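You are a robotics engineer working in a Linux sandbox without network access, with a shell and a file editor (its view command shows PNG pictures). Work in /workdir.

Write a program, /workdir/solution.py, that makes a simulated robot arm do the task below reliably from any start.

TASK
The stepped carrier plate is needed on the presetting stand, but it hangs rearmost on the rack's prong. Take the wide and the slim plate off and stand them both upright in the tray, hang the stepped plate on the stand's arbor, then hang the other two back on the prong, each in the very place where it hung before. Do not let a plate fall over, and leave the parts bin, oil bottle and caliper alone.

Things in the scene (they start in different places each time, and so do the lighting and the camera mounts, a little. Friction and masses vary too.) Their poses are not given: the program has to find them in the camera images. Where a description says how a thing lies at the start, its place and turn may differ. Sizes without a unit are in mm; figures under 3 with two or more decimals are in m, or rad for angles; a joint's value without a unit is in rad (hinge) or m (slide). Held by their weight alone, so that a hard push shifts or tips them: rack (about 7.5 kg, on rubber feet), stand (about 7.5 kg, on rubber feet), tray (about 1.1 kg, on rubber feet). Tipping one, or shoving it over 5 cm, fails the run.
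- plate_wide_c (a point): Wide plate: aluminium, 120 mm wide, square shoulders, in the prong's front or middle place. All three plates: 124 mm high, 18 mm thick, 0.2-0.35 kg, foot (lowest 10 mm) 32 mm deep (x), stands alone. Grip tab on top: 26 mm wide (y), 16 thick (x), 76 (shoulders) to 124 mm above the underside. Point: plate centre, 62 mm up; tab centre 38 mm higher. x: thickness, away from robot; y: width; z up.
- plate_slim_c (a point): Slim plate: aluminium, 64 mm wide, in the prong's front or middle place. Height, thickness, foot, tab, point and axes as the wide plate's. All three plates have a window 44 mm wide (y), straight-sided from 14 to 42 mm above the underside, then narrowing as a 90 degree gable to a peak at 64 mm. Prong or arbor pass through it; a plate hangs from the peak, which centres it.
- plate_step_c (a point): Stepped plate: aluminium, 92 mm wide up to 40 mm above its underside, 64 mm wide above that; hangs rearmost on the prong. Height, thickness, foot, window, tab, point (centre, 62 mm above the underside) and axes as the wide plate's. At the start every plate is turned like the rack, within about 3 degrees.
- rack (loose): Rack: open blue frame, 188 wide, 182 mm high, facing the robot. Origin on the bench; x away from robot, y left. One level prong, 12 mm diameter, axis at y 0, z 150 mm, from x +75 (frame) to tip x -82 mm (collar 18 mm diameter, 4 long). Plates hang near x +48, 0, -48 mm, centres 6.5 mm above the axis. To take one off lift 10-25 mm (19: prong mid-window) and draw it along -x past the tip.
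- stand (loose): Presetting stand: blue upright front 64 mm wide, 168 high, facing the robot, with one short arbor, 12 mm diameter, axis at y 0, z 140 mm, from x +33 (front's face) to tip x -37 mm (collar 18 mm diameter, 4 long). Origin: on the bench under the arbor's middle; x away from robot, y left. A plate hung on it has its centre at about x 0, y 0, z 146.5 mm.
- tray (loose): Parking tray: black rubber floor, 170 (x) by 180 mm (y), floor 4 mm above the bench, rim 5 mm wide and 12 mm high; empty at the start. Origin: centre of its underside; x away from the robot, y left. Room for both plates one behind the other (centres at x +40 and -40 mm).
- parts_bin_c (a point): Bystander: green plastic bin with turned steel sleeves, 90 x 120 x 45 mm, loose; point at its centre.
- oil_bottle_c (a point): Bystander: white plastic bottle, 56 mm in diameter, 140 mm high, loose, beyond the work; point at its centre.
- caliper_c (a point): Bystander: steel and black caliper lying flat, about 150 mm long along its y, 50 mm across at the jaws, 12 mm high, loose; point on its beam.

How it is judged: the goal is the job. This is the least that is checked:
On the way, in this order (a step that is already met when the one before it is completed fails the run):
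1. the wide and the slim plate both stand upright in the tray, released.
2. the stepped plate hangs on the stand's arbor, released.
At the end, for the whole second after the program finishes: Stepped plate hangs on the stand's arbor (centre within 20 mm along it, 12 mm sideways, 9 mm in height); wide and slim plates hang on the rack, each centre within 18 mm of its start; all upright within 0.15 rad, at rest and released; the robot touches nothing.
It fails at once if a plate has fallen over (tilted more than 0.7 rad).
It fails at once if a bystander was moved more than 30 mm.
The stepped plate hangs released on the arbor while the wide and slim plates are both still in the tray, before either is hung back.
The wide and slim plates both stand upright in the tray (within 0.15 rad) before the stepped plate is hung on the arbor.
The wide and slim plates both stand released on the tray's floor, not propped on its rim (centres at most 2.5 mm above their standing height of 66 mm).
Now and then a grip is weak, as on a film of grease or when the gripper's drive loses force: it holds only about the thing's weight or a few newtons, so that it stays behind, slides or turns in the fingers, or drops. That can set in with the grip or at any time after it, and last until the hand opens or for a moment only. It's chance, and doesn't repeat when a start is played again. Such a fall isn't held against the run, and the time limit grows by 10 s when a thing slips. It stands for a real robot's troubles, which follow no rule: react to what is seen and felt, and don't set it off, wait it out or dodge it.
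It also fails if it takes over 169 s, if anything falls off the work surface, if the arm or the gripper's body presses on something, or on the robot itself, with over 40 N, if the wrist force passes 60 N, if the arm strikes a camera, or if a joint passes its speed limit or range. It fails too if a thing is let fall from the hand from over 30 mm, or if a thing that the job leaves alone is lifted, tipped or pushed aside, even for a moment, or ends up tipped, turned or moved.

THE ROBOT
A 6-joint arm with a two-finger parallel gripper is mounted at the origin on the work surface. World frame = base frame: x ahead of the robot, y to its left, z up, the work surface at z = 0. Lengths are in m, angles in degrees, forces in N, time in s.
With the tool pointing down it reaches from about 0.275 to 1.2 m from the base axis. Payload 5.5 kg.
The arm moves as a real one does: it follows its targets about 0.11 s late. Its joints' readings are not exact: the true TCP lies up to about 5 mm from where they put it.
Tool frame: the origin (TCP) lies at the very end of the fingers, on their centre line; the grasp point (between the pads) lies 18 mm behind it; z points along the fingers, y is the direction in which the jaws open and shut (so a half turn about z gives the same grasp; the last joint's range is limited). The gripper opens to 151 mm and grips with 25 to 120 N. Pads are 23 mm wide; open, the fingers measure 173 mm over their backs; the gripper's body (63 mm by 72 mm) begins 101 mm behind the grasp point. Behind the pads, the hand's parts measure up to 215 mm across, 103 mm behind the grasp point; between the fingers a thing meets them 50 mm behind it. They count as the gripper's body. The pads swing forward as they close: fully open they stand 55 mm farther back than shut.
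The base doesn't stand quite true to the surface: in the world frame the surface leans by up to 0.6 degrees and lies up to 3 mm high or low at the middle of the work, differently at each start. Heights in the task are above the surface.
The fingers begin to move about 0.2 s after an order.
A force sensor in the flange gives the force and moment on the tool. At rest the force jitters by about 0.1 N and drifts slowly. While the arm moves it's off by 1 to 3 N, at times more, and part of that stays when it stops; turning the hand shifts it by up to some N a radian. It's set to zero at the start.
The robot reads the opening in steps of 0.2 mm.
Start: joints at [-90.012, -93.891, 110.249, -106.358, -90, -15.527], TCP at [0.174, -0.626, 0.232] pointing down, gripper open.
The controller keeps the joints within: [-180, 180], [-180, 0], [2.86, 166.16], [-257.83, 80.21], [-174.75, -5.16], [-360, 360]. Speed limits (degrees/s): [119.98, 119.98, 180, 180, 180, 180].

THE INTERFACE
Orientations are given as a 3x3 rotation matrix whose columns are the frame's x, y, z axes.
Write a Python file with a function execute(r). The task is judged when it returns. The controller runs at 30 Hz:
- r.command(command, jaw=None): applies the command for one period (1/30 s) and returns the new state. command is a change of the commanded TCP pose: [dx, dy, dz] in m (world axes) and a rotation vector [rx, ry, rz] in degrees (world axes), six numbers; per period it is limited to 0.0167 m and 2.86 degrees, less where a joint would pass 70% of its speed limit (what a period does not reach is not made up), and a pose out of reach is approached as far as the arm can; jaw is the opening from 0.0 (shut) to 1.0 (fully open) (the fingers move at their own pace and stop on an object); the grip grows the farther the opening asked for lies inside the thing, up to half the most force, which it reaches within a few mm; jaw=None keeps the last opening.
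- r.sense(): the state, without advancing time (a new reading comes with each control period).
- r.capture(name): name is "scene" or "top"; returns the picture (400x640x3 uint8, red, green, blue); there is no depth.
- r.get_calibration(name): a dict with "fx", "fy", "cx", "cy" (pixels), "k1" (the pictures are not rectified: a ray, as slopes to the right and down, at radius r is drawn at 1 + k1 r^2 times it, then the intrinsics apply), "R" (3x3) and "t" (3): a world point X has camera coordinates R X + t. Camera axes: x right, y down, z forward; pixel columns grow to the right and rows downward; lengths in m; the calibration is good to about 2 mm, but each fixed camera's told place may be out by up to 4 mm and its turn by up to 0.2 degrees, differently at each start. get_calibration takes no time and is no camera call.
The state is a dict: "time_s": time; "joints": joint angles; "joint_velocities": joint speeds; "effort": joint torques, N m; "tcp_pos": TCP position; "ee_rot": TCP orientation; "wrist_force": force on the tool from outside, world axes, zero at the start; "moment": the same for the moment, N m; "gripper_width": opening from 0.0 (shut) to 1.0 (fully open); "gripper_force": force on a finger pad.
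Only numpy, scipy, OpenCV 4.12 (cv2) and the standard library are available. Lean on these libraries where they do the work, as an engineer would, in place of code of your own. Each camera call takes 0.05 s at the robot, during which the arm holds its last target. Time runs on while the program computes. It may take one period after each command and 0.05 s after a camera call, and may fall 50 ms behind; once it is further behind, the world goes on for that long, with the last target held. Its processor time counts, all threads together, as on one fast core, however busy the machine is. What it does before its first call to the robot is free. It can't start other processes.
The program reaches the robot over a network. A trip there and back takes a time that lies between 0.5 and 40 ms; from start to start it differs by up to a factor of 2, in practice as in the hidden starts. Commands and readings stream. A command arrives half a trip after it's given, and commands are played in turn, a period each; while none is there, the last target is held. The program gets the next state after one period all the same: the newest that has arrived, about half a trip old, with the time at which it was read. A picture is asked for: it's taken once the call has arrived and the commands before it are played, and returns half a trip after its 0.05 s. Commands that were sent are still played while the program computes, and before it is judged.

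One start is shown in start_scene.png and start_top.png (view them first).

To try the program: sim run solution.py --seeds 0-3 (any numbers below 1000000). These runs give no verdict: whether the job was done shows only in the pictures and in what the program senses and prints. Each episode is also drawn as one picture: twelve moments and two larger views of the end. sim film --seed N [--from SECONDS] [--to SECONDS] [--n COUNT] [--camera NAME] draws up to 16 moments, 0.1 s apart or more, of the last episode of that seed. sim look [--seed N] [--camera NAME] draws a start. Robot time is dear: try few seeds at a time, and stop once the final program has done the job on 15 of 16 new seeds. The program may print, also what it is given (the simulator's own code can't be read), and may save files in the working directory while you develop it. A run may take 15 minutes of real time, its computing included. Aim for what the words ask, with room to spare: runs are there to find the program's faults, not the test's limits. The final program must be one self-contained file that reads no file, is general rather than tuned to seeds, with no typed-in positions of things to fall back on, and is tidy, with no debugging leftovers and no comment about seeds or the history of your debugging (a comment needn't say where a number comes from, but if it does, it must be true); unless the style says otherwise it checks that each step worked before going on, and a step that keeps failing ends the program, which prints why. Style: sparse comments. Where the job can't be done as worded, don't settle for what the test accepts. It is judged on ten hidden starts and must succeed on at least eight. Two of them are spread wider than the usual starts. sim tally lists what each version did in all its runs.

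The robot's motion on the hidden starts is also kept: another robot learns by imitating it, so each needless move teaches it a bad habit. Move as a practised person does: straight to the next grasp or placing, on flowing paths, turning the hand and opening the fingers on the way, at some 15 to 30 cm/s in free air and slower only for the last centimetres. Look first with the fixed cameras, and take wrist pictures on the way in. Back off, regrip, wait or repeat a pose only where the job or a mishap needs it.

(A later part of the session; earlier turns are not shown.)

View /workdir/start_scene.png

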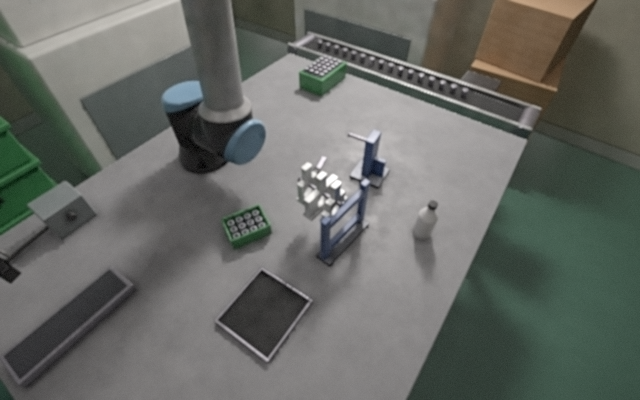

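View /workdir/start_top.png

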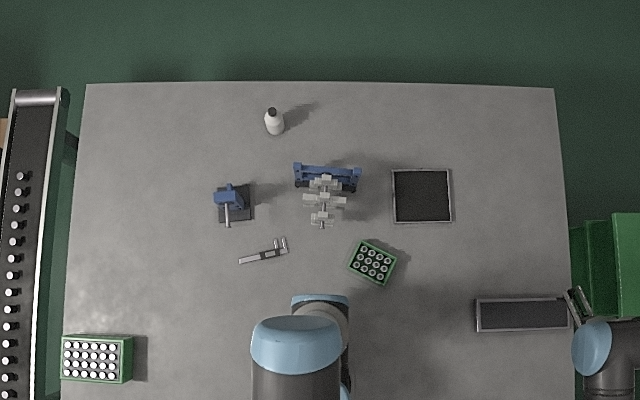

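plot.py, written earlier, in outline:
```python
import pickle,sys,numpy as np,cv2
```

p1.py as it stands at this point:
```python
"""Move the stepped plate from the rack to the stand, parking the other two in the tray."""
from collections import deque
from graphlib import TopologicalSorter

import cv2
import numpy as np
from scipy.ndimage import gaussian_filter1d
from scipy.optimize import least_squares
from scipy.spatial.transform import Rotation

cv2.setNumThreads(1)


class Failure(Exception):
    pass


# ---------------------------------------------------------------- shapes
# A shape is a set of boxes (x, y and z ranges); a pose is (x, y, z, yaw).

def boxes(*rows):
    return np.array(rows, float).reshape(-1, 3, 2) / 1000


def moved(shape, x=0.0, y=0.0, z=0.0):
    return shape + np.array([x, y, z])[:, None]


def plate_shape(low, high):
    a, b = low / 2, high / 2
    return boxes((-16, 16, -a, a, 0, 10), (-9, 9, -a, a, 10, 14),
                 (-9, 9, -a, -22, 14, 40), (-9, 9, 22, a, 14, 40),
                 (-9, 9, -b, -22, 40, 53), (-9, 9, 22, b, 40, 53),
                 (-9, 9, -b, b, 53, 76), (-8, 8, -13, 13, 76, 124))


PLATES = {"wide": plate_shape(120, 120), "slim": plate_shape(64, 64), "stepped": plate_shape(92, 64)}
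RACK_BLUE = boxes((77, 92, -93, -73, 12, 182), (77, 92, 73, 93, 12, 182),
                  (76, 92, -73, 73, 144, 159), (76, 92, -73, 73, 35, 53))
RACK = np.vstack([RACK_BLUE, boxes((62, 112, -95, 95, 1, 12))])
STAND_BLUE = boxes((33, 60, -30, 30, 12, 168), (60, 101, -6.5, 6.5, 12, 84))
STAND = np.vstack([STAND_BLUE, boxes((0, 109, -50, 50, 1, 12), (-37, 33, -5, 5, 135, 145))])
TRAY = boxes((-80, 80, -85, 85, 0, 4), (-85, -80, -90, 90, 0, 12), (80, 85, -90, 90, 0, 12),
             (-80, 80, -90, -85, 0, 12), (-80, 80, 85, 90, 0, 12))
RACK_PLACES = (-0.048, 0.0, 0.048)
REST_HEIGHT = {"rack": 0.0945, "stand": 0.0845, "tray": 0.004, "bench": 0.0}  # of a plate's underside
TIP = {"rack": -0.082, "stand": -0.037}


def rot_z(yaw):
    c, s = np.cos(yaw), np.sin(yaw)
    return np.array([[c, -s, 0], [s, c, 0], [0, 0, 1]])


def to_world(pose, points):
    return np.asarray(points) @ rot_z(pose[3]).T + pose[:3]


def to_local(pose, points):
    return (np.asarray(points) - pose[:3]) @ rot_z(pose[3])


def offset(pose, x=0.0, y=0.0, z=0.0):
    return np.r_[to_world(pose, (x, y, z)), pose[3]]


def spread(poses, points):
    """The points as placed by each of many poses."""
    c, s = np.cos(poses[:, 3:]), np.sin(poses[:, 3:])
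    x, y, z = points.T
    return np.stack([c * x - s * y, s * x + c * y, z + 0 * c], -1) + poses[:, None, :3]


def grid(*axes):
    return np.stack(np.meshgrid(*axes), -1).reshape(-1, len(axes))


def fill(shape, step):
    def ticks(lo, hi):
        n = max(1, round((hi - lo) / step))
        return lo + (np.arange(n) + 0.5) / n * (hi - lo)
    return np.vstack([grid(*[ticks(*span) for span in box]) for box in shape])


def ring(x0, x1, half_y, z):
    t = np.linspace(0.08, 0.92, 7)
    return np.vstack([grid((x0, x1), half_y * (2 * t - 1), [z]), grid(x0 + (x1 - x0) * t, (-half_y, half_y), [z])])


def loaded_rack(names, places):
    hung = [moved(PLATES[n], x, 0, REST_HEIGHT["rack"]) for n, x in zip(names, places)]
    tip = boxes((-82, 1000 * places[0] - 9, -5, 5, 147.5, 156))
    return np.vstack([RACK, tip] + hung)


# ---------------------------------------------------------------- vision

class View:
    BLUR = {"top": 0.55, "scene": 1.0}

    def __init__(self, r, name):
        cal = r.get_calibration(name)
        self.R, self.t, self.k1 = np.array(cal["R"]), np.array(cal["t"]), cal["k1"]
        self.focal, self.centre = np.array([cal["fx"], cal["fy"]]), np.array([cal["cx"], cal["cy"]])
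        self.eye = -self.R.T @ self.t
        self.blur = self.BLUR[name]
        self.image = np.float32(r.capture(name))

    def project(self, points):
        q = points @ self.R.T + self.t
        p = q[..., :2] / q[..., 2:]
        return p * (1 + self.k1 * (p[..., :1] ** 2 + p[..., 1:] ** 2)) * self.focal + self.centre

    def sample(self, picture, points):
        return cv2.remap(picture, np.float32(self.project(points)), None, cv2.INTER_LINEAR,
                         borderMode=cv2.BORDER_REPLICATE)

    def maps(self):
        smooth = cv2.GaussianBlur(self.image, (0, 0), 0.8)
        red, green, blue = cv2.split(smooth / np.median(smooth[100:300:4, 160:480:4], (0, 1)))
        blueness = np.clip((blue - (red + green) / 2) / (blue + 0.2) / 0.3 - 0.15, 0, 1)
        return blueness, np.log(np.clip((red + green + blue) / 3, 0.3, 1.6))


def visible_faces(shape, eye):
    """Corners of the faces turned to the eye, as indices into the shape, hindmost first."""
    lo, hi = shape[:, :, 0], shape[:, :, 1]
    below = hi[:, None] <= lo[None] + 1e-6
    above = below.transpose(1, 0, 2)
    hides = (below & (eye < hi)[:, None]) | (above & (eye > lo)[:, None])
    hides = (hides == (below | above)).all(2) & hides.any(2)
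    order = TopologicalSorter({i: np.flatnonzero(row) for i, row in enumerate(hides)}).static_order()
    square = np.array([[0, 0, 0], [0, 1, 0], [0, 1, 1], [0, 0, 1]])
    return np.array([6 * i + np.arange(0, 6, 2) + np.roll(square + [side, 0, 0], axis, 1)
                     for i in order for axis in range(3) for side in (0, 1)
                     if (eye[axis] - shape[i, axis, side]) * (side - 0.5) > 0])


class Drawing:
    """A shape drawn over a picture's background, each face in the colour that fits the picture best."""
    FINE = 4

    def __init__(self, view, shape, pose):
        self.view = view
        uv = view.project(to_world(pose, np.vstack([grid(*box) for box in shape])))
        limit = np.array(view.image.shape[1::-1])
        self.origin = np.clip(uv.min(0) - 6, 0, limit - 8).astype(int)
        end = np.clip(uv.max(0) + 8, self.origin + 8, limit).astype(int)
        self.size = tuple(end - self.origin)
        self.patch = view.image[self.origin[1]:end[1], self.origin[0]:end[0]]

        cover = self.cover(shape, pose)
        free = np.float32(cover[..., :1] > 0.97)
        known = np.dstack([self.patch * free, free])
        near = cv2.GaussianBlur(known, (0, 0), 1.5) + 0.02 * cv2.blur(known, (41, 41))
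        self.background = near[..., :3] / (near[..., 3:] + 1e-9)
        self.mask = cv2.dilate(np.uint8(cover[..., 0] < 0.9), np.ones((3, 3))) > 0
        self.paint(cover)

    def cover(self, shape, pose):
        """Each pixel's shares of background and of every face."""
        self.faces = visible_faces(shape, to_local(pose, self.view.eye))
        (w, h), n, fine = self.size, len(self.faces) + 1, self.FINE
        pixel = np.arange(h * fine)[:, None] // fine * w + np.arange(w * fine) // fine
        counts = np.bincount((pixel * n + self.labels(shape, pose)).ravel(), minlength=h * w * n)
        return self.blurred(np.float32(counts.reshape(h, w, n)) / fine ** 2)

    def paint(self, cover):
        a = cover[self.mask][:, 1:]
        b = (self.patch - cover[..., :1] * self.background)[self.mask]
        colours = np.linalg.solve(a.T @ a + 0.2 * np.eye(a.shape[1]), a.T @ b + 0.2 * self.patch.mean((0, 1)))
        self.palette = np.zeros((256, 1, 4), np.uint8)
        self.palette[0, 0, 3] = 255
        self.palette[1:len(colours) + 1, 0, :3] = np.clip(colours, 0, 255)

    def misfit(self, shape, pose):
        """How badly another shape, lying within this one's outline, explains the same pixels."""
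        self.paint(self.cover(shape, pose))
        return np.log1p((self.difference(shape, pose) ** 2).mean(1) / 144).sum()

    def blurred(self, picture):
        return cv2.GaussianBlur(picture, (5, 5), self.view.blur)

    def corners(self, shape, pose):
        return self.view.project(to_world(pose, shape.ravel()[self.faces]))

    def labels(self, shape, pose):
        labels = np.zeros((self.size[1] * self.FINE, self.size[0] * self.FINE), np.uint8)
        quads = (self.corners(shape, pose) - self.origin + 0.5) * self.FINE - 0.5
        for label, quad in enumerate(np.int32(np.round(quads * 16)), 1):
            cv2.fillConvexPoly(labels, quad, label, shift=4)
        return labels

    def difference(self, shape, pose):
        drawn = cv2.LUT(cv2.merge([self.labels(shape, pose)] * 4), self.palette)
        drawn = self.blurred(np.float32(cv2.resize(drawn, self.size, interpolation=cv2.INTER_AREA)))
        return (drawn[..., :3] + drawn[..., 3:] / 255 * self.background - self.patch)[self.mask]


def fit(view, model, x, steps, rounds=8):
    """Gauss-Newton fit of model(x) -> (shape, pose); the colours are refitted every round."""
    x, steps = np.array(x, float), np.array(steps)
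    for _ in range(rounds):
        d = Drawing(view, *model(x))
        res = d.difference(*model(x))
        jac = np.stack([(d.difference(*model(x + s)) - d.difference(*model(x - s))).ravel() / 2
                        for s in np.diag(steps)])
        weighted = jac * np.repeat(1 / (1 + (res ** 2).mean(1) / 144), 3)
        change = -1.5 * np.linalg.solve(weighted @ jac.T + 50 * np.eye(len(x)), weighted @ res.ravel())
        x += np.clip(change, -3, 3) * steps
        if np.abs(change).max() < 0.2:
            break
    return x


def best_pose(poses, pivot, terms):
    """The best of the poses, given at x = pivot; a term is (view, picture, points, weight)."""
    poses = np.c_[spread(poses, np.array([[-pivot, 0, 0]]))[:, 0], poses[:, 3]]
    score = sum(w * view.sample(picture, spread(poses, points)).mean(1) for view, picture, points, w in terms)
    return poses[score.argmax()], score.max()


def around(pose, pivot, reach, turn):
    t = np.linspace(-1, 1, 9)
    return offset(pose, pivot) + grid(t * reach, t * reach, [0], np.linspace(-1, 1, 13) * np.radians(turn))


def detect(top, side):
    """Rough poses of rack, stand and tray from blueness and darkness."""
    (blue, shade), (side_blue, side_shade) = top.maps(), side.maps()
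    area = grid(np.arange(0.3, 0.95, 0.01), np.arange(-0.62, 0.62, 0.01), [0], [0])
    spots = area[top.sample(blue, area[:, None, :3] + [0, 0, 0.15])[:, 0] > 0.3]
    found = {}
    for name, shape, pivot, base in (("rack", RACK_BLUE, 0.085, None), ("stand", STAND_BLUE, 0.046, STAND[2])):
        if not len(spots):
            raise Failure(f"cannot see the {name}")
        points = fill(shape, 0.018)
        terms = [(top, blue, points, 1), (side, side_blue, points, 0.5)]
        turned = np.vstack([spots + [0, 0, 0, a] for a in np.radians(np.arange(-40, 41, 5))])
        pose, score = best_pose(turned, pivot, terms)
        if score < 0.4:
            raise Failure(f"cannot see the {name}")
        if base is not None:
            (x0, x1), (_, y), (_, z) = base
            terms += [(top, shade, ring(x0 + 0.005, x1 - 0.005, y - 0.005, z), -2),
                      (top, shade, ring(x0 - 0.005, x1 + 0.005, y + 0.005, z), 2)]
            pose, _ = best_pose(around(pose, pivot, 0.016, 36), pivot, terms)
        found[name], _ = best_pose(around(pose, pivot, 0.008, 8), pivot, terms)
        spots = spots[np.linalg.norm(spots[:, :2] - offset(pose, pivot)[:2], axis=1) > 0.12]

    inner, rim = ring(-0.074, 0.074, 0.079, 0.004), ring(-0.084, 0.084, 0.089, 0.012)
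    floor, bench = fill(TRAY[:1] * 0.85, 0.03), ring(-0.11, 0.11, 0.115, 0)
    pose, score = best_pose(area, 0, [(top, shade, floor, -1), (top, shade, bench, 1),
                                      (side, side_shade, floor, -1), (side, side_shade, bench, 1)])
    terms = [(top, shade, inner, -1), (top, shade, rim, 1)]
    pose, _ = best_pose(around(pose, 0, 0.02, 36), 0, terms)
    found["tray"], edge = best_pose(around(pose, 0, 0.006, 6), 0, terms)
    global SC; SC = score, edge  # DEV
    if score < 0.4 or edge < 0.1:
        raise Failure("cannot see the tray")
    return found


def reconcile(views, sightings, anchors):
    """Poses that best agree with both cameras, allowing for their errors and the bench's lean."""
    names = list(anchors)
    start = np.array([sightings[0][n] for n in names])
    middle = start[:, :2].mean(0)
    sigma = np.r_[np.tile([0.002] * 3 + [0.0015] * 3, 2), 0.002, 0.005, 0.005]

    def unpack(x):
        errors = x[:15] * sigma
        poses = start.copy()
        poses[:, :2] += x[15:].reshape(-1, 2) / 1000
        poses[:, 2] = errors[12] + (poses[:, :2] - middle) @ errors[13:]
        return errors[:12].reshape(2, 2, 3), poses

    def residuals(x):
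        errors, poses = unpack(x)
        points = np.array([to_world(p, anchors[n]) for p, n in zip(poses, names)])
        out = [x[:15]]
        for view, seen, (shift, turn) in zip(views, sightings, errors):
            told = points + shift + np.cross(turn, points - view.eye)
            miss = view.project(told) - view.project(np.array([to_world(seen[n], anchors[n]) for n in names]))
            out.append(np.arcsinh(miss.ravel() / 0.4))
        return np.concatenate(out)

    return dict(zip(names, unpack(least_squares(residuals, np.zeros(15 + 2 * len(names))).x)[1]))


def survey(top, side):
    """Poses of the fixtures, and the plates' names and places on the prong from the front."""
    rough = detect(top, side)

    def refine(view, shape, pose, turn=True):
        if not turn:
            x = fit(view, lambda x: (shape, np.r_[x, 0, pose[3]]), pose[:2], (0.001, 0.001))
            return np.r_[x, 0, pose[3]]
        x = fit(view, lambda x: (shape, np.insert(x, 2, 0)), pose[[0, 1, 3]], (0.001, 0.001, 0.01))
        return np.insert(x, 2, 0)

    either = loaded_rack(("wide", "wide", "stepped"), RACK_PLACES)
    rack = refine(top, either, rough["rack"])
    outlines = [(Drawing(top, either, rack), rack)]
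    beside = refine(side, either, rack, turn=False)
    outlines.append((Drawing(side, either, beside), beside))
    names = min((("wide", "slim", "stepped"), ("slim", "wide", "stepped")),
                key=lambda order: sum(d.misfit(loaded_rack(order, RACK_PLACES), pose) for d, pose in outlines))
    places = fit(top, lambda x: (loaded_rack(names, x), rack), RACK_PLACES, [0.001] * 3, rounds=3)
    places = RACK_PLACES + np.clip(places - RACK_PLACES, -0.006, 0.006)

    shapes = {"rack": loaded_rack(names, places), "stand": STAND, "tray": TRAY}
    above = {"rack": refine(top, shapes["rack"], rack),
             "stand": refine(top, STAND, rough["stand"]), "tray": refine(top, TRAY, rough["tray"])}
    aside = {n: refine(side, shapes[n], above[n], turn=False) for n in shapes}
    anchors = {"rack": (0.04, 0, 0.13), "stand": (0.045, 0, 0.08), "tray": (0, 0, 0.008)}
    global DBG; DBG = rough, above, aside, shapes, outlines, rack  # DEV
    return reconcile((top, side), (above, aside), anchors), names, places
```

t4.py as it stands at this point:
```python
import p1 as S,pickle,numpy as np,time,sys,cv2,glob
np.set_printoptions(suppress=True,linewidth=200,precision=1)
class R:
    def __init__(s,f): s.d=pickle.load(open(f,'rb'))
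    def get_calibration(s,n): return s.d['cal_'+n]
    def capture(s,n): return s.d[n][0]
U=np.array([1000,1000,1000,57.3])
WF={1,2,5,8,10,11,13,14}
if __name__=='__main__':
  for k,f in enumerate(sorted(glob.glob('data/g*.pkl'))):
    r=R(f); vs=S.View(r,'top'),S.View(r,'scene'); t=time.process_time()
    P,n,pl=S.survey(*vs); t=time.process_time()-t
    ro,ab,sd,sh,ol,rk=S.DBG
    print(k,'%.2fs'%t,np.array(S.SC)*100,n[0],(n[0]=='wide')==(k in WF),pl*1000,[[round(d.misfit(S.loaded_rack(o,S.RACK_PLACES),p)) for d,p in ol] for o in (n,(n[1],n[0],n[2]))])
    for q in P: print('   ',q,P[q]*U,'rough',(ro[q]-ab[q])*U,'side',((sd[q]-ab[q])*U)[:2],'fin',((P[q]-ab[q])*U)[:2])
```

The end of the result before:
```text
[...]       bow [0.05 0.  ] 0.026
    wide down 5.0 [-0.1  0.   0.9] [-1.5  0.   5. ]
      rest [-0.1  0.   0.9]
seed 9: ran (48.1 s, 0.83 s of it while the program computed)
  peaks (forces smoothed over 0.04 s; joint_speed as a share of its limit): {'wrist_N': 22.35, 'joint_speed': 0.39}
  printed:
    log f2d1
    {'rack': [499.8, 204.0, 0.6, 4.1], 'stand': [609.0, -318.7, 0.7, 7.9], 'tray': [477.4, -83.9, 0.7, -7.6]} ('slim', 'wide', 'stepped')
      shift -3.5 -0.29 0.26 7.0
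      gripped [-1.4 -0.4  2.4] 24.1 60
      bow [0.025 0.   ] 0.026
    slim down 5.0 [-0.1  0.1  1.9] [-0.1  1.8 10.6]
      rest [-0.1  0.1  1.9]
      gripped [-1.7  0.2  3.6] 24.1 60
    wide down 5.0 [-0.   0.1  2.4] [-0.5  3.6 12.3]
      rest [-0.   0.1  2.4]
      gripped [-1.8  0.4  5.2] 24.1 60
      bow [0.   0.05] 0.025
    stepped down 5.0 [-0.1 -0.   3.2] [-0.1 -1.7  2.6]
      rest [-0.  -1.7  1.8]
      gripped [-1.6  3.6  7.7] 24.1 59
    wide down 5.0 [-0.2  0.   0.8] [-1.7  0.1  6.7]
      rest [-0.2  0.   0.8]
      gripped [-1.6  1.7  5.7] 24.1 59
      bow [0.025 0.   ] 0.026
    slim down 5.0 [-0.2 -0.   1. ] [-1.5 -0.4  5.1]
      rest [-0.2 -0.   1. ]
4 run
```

```bash
cd /workdir; python3 plot.py 6a66 19 28; python3 - <<'E'
from plot import *
for tag in ('6a66',):
  A,marks,_,_=load(tag)
  for i in [i for i,m in marks if m=='grip']:
    print(round(A['time_s'][i],1),' '.join('%.1f:%.0f/%.1f'%(A['gripper_width'][j]*151,(A['M'][j,0]-A['M'][i+2:i+7,0].mean())*1000,A['gripper_force'][j]) for j in range(i+9,i+36)))
E
```

View /workdir/pics/plot.png

```text
5.2 47.6:7/0.0 46.3:6/0.0 44.7:13/0.0 43.4:7/0.0 42.0:5/0.0 40.7:16/0.0 39.4:3/0.0 38.1:1/0.0 36.7:4/0.0 35.4:-7/0.0 34.1:7/0.0 32.8:0/0.0 31.4:1/0.0 30.1:50/0.0 28.8:19/0.0 28.1:-1/0.0 28.1:-5/0.0 28.1:-45/0.0 28.1:15/0.0 28.1:-18/0.0 28.1:-12/0.0 28.1:-13/0.0 24.8:-3047/37.4 24.1:-1460/60.3 24.1:-1631/60.4 24.1:-1594/60.4 24.1:-1577/60.4
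12.7 43.6:-9/0.0 38.3:9/0.0 33.0:-4/0.0 28.8:65/0.0 28.1:31/0.0 28.1:-111/0.1 28.1:-23/0.0 28.1:-64/0.1 28.1:-163/0.2 28.1:-287/0.6 28.1:-727/1.4 28.1:-1125/2.3 28.1:-1407/2.9 28.1:-1545/3.3 28.1:-1641/3.4 28.1:-1673/3.5 28.1:-1697/3.5 28.1:-1704/3.5 25.0:-5931/39.0 24.1:-3621/59.8 24.1:-3752/59.8 24.1:-3727/59.8 24.1:-3697/59.9 24.1:-3654/59.8 24.1:-3271/59.7 24.1:-2457/59.6 24.1:-1078/59.4
20.7 43.6:5/0.0 38.3:-2/0.0 33.0:-1805/1.8 28.8:1700/5.7 28.3:-1339/6.2 28.1:-1300/6.3 28.1:-1226/6.2 28.1:-928/5.8 28.1:-442/4.4 28.1:18/1.5 29.9:84/0.0 29.9:24/0.0 30.1:-52/0.0 30.1:-66/0.0 30.1:381/0.5 30.1:-65/0.0 30.1:-56/0.0 30.1:164/0.2 30.1:133/0.2 30.1:175/0.2 30.1:185/0.2 30.1:188/0.2 30.1:189/0.2 30.1:185/0.2 26.6:5495/20.2 24.1:2531/60.4 24.1:2914/60.1
24.4 43.6:-1/0.0 38.3:1/0.0 33.0:-16/0.0 28.8:2/0.0 28.1:-11/0.0 28.1:14/0.0 28.1:-8/0.0 28.1:-9/0.0 28.1:-5/0.0 28.1:-2/0.0 28.1:6/0.0 24.8:400/39.9 24.1:97/59.7 24.1:150/59.8 24.1:148/59.8 24.1:152/59.8 24.1:190/59.8 24.1:269/59.7 24.1:302/59.9 24.1:77/60.0 24.1:19/59.9 24.3:41/53.9 25.2:-20/29.8 25.2:11/25.3 23.5:30/65.9 23.5:-7/65.9 23.5:9/65.9
34.1 43.6:-4/0.0 38.3:1/0.0 33.0:-1810/1.7 28.8:-2167/2.7 28.1:-2027/2.5 28.1:-2014/2.5 28.1:-1956/2.4 28.1:-1681/2.1 28.1:-1139/1.5 28.1:-482/0.7 28.1:-292/0.4 28.1:-330/0.4 28.1:-274/0.3 28.1:-14/0.0 28.1:-15/0.0 28.1:-22/0.0 28.1:-24/0.0 28.1:-19/0.0 28.1:-18/0.0 24.8:-2022/39.9 24.1:-488/59.6 24.1:-667/59.8 24.1:-635/59.8 24.1:-647/59.8 24.1:-602/59.6 24.1:-429/59.6 24.1:50/59.9
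42.3 43.6:13/0.0 38.3:5/0.0 33.0:-1/0.0 28.8:-335/0.4 28.1:-578/0.7 28.1:-487/0.6 28.1:-489/0.6 28.1:-451/0.6 28.1:-341/0.5 28.1:-199/0.3 28.1:-199/0.3 28.1:-210/0.3 28.1:-166/0.2 28.1:-145/0.2 28.1:-130/0.2 28.1:-115/0.2 28.1:-87/0.1 28.1:-73/0.1 24.8:-1502/40.4 24.3:-430/59.6 24.3:-585/59.8 24.3:-567/59.8 24.3:-572/59.8 24.3:-537/59.6 24.1:-456/59.7 24.1:20/59.9 24.1:32/59.9
```

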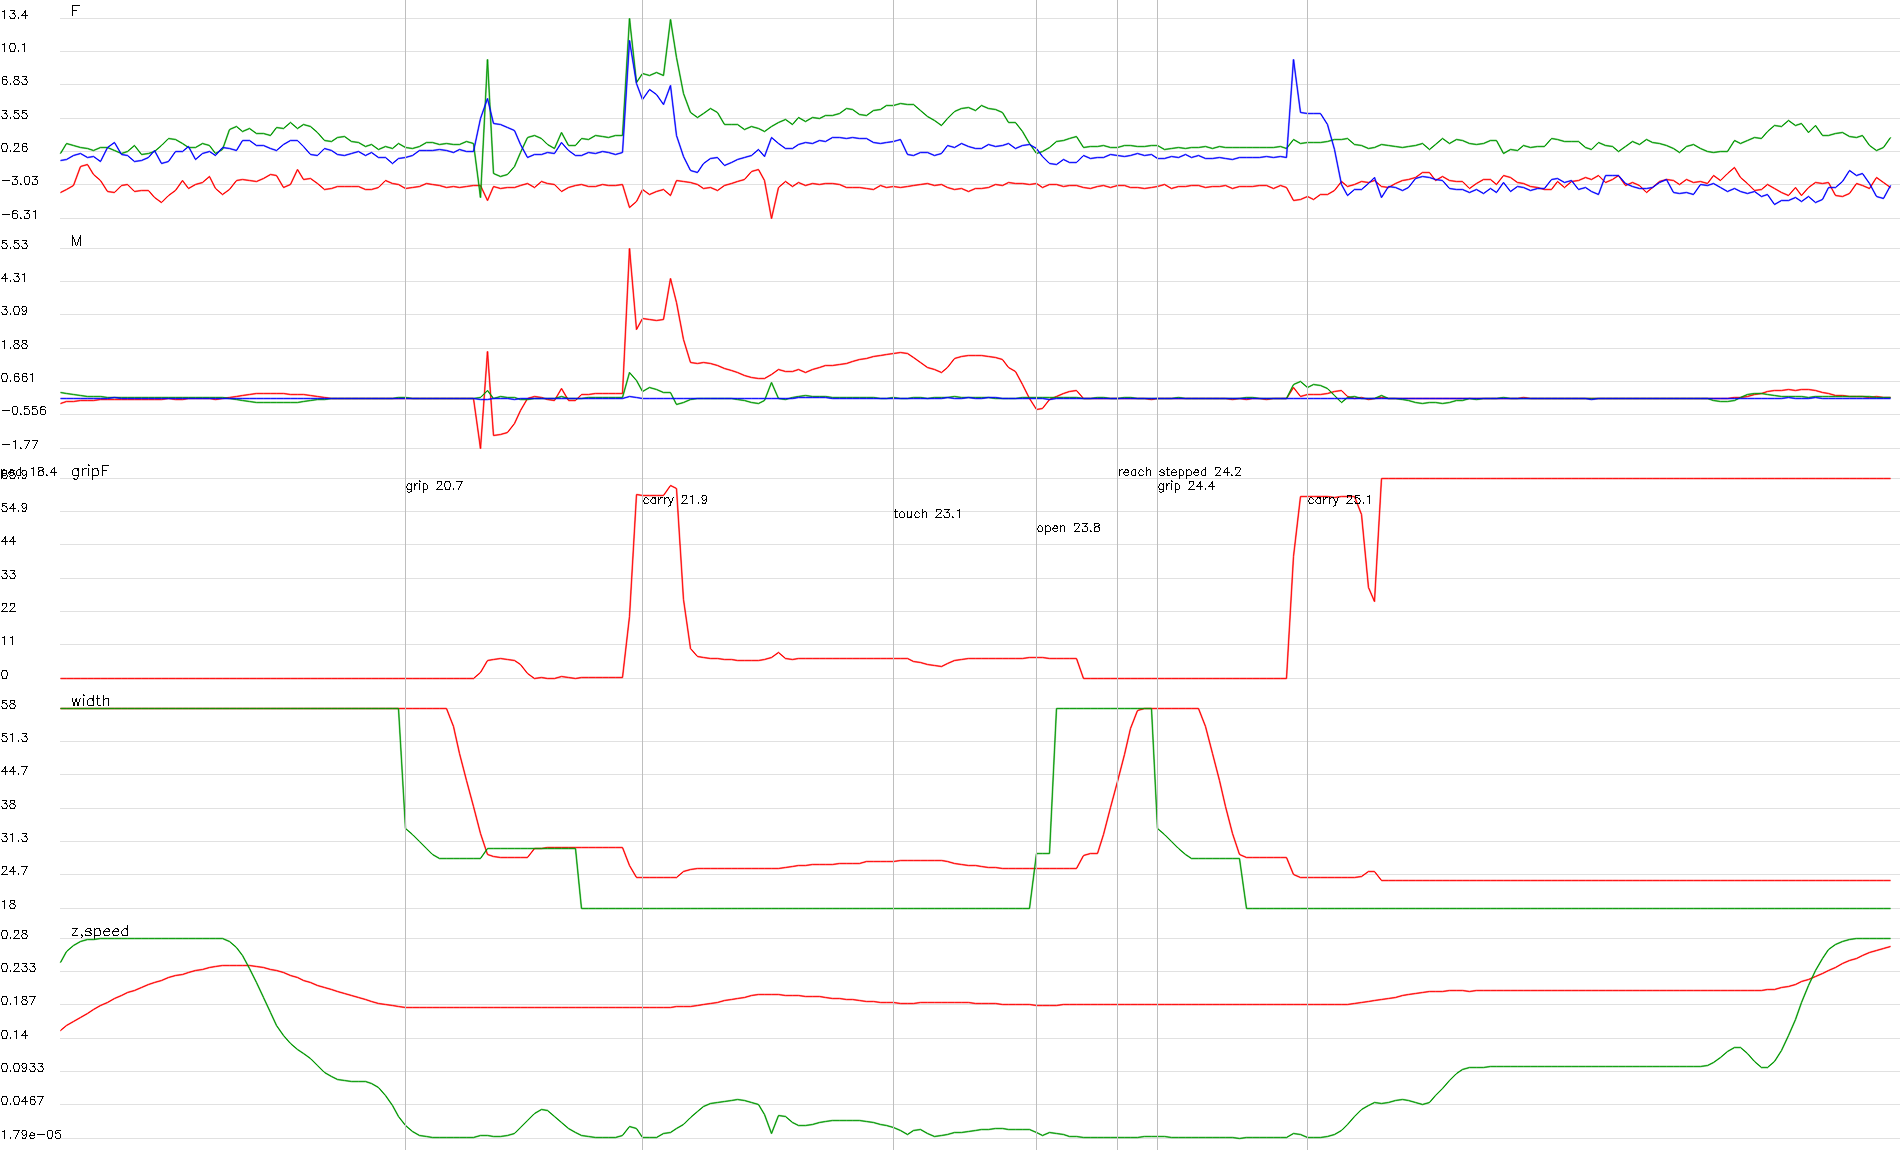

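```bash
cd /workdir; python3 - <<'E'
s=open('p1.py').read()
s=s.replace("from graphlib import TopologicalSorter\n","")
s=s.replace('''    order = TopologicalSorter({i: np.flatnonzero(row) for i, row in enumerate(hides)}).static_order()
''','''    order, left = [], np.ones(len(shape), bool)
    while left.any():
        order.append(np.argmin(np.where(left, hides[:, left].sum(1), np.inf)))
        left[order[-1]] = False
''')
s=s.replace('''def reconcile(''','''def detect_bottle(views):
    """The bottle shows as a small dark cap on a bright body."""
    cap = grid((-0.004, 0.004), (-0.004, 0.004), [0.134])
    angles = np.linspace(0, 2 * np.pi, 10, endpoint=False)
    around_cap = np.c_[0.027 * np.cos(angles), 0.027 * np.sin(angles), np.full(10, 0.13)]
    body = grid((-0.008, 0.008), (-0.008, 0.008), (0.05, 0.07))
    area = grid(np.arange(0.55, 0.95, 0.006), np.arange(-0.5, 0.5, 0.006), [0], [0])
    scores = []
    for view in views:
        shade = view.maps()[1]
        dark, beside, bright = (view.sample(shade, spread(area, p)) for p in (cap, around_cap, body))
        scores.append(np.minimum(np.sort(beside, 1)[:, 2], bright.min(1)) - dark.mean(1))
    global BS; BS = np.min(scores, 0).max()  # DEV
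    return area[np.min(scores, 0).argmax()]


def reconcile(''')
s=s.replace('''    return reconcile((top, side), (above, aside), anchors), names, places''','''    return reconcile((top, side), (above, aside), anchors), (above, aside), names, places


def search(views, frames, fixed, plate, spots):
    """The spot, in a frame that each view sees at its own pose, where the plate best explains the pictures."""
    swept = np.stack([plate[:, :, 0] + spots.min(0), plate[:, :, 1] + spots.max(0)], -1)
    drawings = [Drawing(view, np.vstack([fixed, swept]), frame) for view, frame in zip(views, frames)]

    def misfit(spot):
        shape = np.vstack([fixed, moved(plate, *spot)])
        return sum(d.misfit(shape, frame) for d, frame in zip(drawings, frames))

    return min(spots, key=misfit)''')
s=s.replace('''"""Poses of the fixtures, and the plates' names and places on the prong from the front."""''','''"""The fixtures' poses, agreed and as each camera sees them, and the plates' names and places from the front."""''')
open('p1.py','w').write(s)
t=open('t4.py').read()
t=t.replace("P,n,pl=","P,_,n,pl=").replace("    for q in P:","    t=time.process_time(); print('  B',S.detect_bottle(vs)*U,S.BS.round(2),round(time.process_time()-t,2))\n    for q in P:")
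open('t4.py','w').write(t)
E
OMP_NUM_THREADS=1 python3 t4.py | grep -v -E "rack|stand" | cut -c1-60 | paste - - -
```

```text
0 1.45s [153.1 104.7] slim True [-48.    0.1  48.2] [[3580, 	  B [760. 136.   0.   0.] 0.46 0.05	    tray [ 611.6 -108.6    0.7   -8.7] rough [ 1.3  0.1  0. 
1 1.08s [157.5 107.4] wide True [-48.9   0.5  50.4] [[2636, 	  B [ 568. -260.    0.    0.] 0.07 0.08	    tray [499.7  96.2  -1.6   0.5] rough [ 0.4 -0.3  0.   0.
2 1.10s [154.5 136.1] wide True [-49.7  -0.6  49.4] [[2448, 	  B [742.  88.   0.   0.] 0.29 0.08	    tray [464.  176.5   1.   -6. ] rough [-0.2 -0.4  0.   0.
3 0.94s [192.2 108.5] slim True [-48.   -0.1  48.1] [[2436, 	  B [766. 112.   0.   0.] 0.47 0.08	    tray [602.2 -62.2  -0.1   0.7] rough [1.2 0.9 0.  0.3] s
4 0.89s [175.8 109.4] slim True [-47.6   0.3  48.4] [[2335, 	  B [766. 136.   0.   0.] 0.65 0.08	    tray [542.9 355.3   0.6  -0.8] rough [-0.1  0.9  0.  -0.
5 1.16s [184.4 107.2] wide True [-48.7  -0.7  49.8] [[3045, 	  B [754. 106.   0.   0.] 0.34 0.07	    tray [ 426.2 -177.5   -0.6   -4.6] rough [ 0.3  0.2  0. 
6 0.89s [179.6  96.5] slim True [-49.4   0.3  49.1] [[2223, 	  B [796. 154.   0.   0.] 0.53 0.07	    tray [ 501.5 -329.5    0.2    6.1] rough [ 0.9 -1.9  0. 
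7 0.93s [165.7 113.1] slim True [-50.5   0.2  48.2] [[3345, 	  B [796. 112.   0.   0.] 0.28 0.08	    tray [497.3   0.6   0.4  -3.9] rough [ 1.1  0.3  0.  -0.
8 1.00s [211.2 114.8] wide True [-49.7   0.9  48.5] [[2781, 	  B [748. 112.   0.   0.] 0.42 0.08	    tray [ 529.3 -254.5    0.1   -4.4] rough [ 0.2 -0.2  0. 
9 1.20s [182.  110.7] slim True [-48.1  -2.2  49.1] [[2611, 	  B [760.  70.   0.   0.] 0.44 0.08	    tray [477.3 -83.9   0.6  -7.6] rough [ 0.9  0.6  0.  -0.
10 0.94s [161.4  92.5] wide True [-47.6   0.7  48.7] [[2488,	  B [784. 136.   0.   0.] 0.38 0.07	    tray [535.2  53.8   0.3  -2.9] rough [-0.1 -0.1  0.  -0.
11 0.90s [234.7 122.9] wide True [-49.8   0.3  48.4] [[2527,	  B [742. 184.   0.   0.] 0.25 0.07	    tray [ 534.5 -217.7   -0.4    0.1] rough [ 1.3  0.1  0. 
12 0.92s [218.7 126.3] slim True [-48.6   0.1  47.2] [[2483,	  B [778. 184.   0.   0.] 0.49 0.07	    tray [670.5  12.2  -0.5   0.4] rough [1.5 0.4 0.  0.6] s
13 0.87s [208.4 109.7] wide True [-47.9  -0.9  49.1] [[3509,	  B [802.  58.   0.   0.] 0.21 0.07	    tray [653.2  27.8   0.2   5.3] rough [ 1.6  0.6  0.  -0.
14 1.02s [155.7 108.2] wide True [-48.7   1.4  48.4] [[3081,	  B [802. 100.   0.   0.] 0.47 0.08	    tray [634.8 116.7   0.1  -7.5] rough [ 2.  -0.2  0.  -0.
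15 1.25s [140.   90.2] slim True [-48.3  -1.5  49.3] [[3272,	  B [730.  88.   0.   0.] 0.44 0.08	    tray [ 502.6 -349.3   -1.2    5.6] rough [ 1.  -1.4  0.
```

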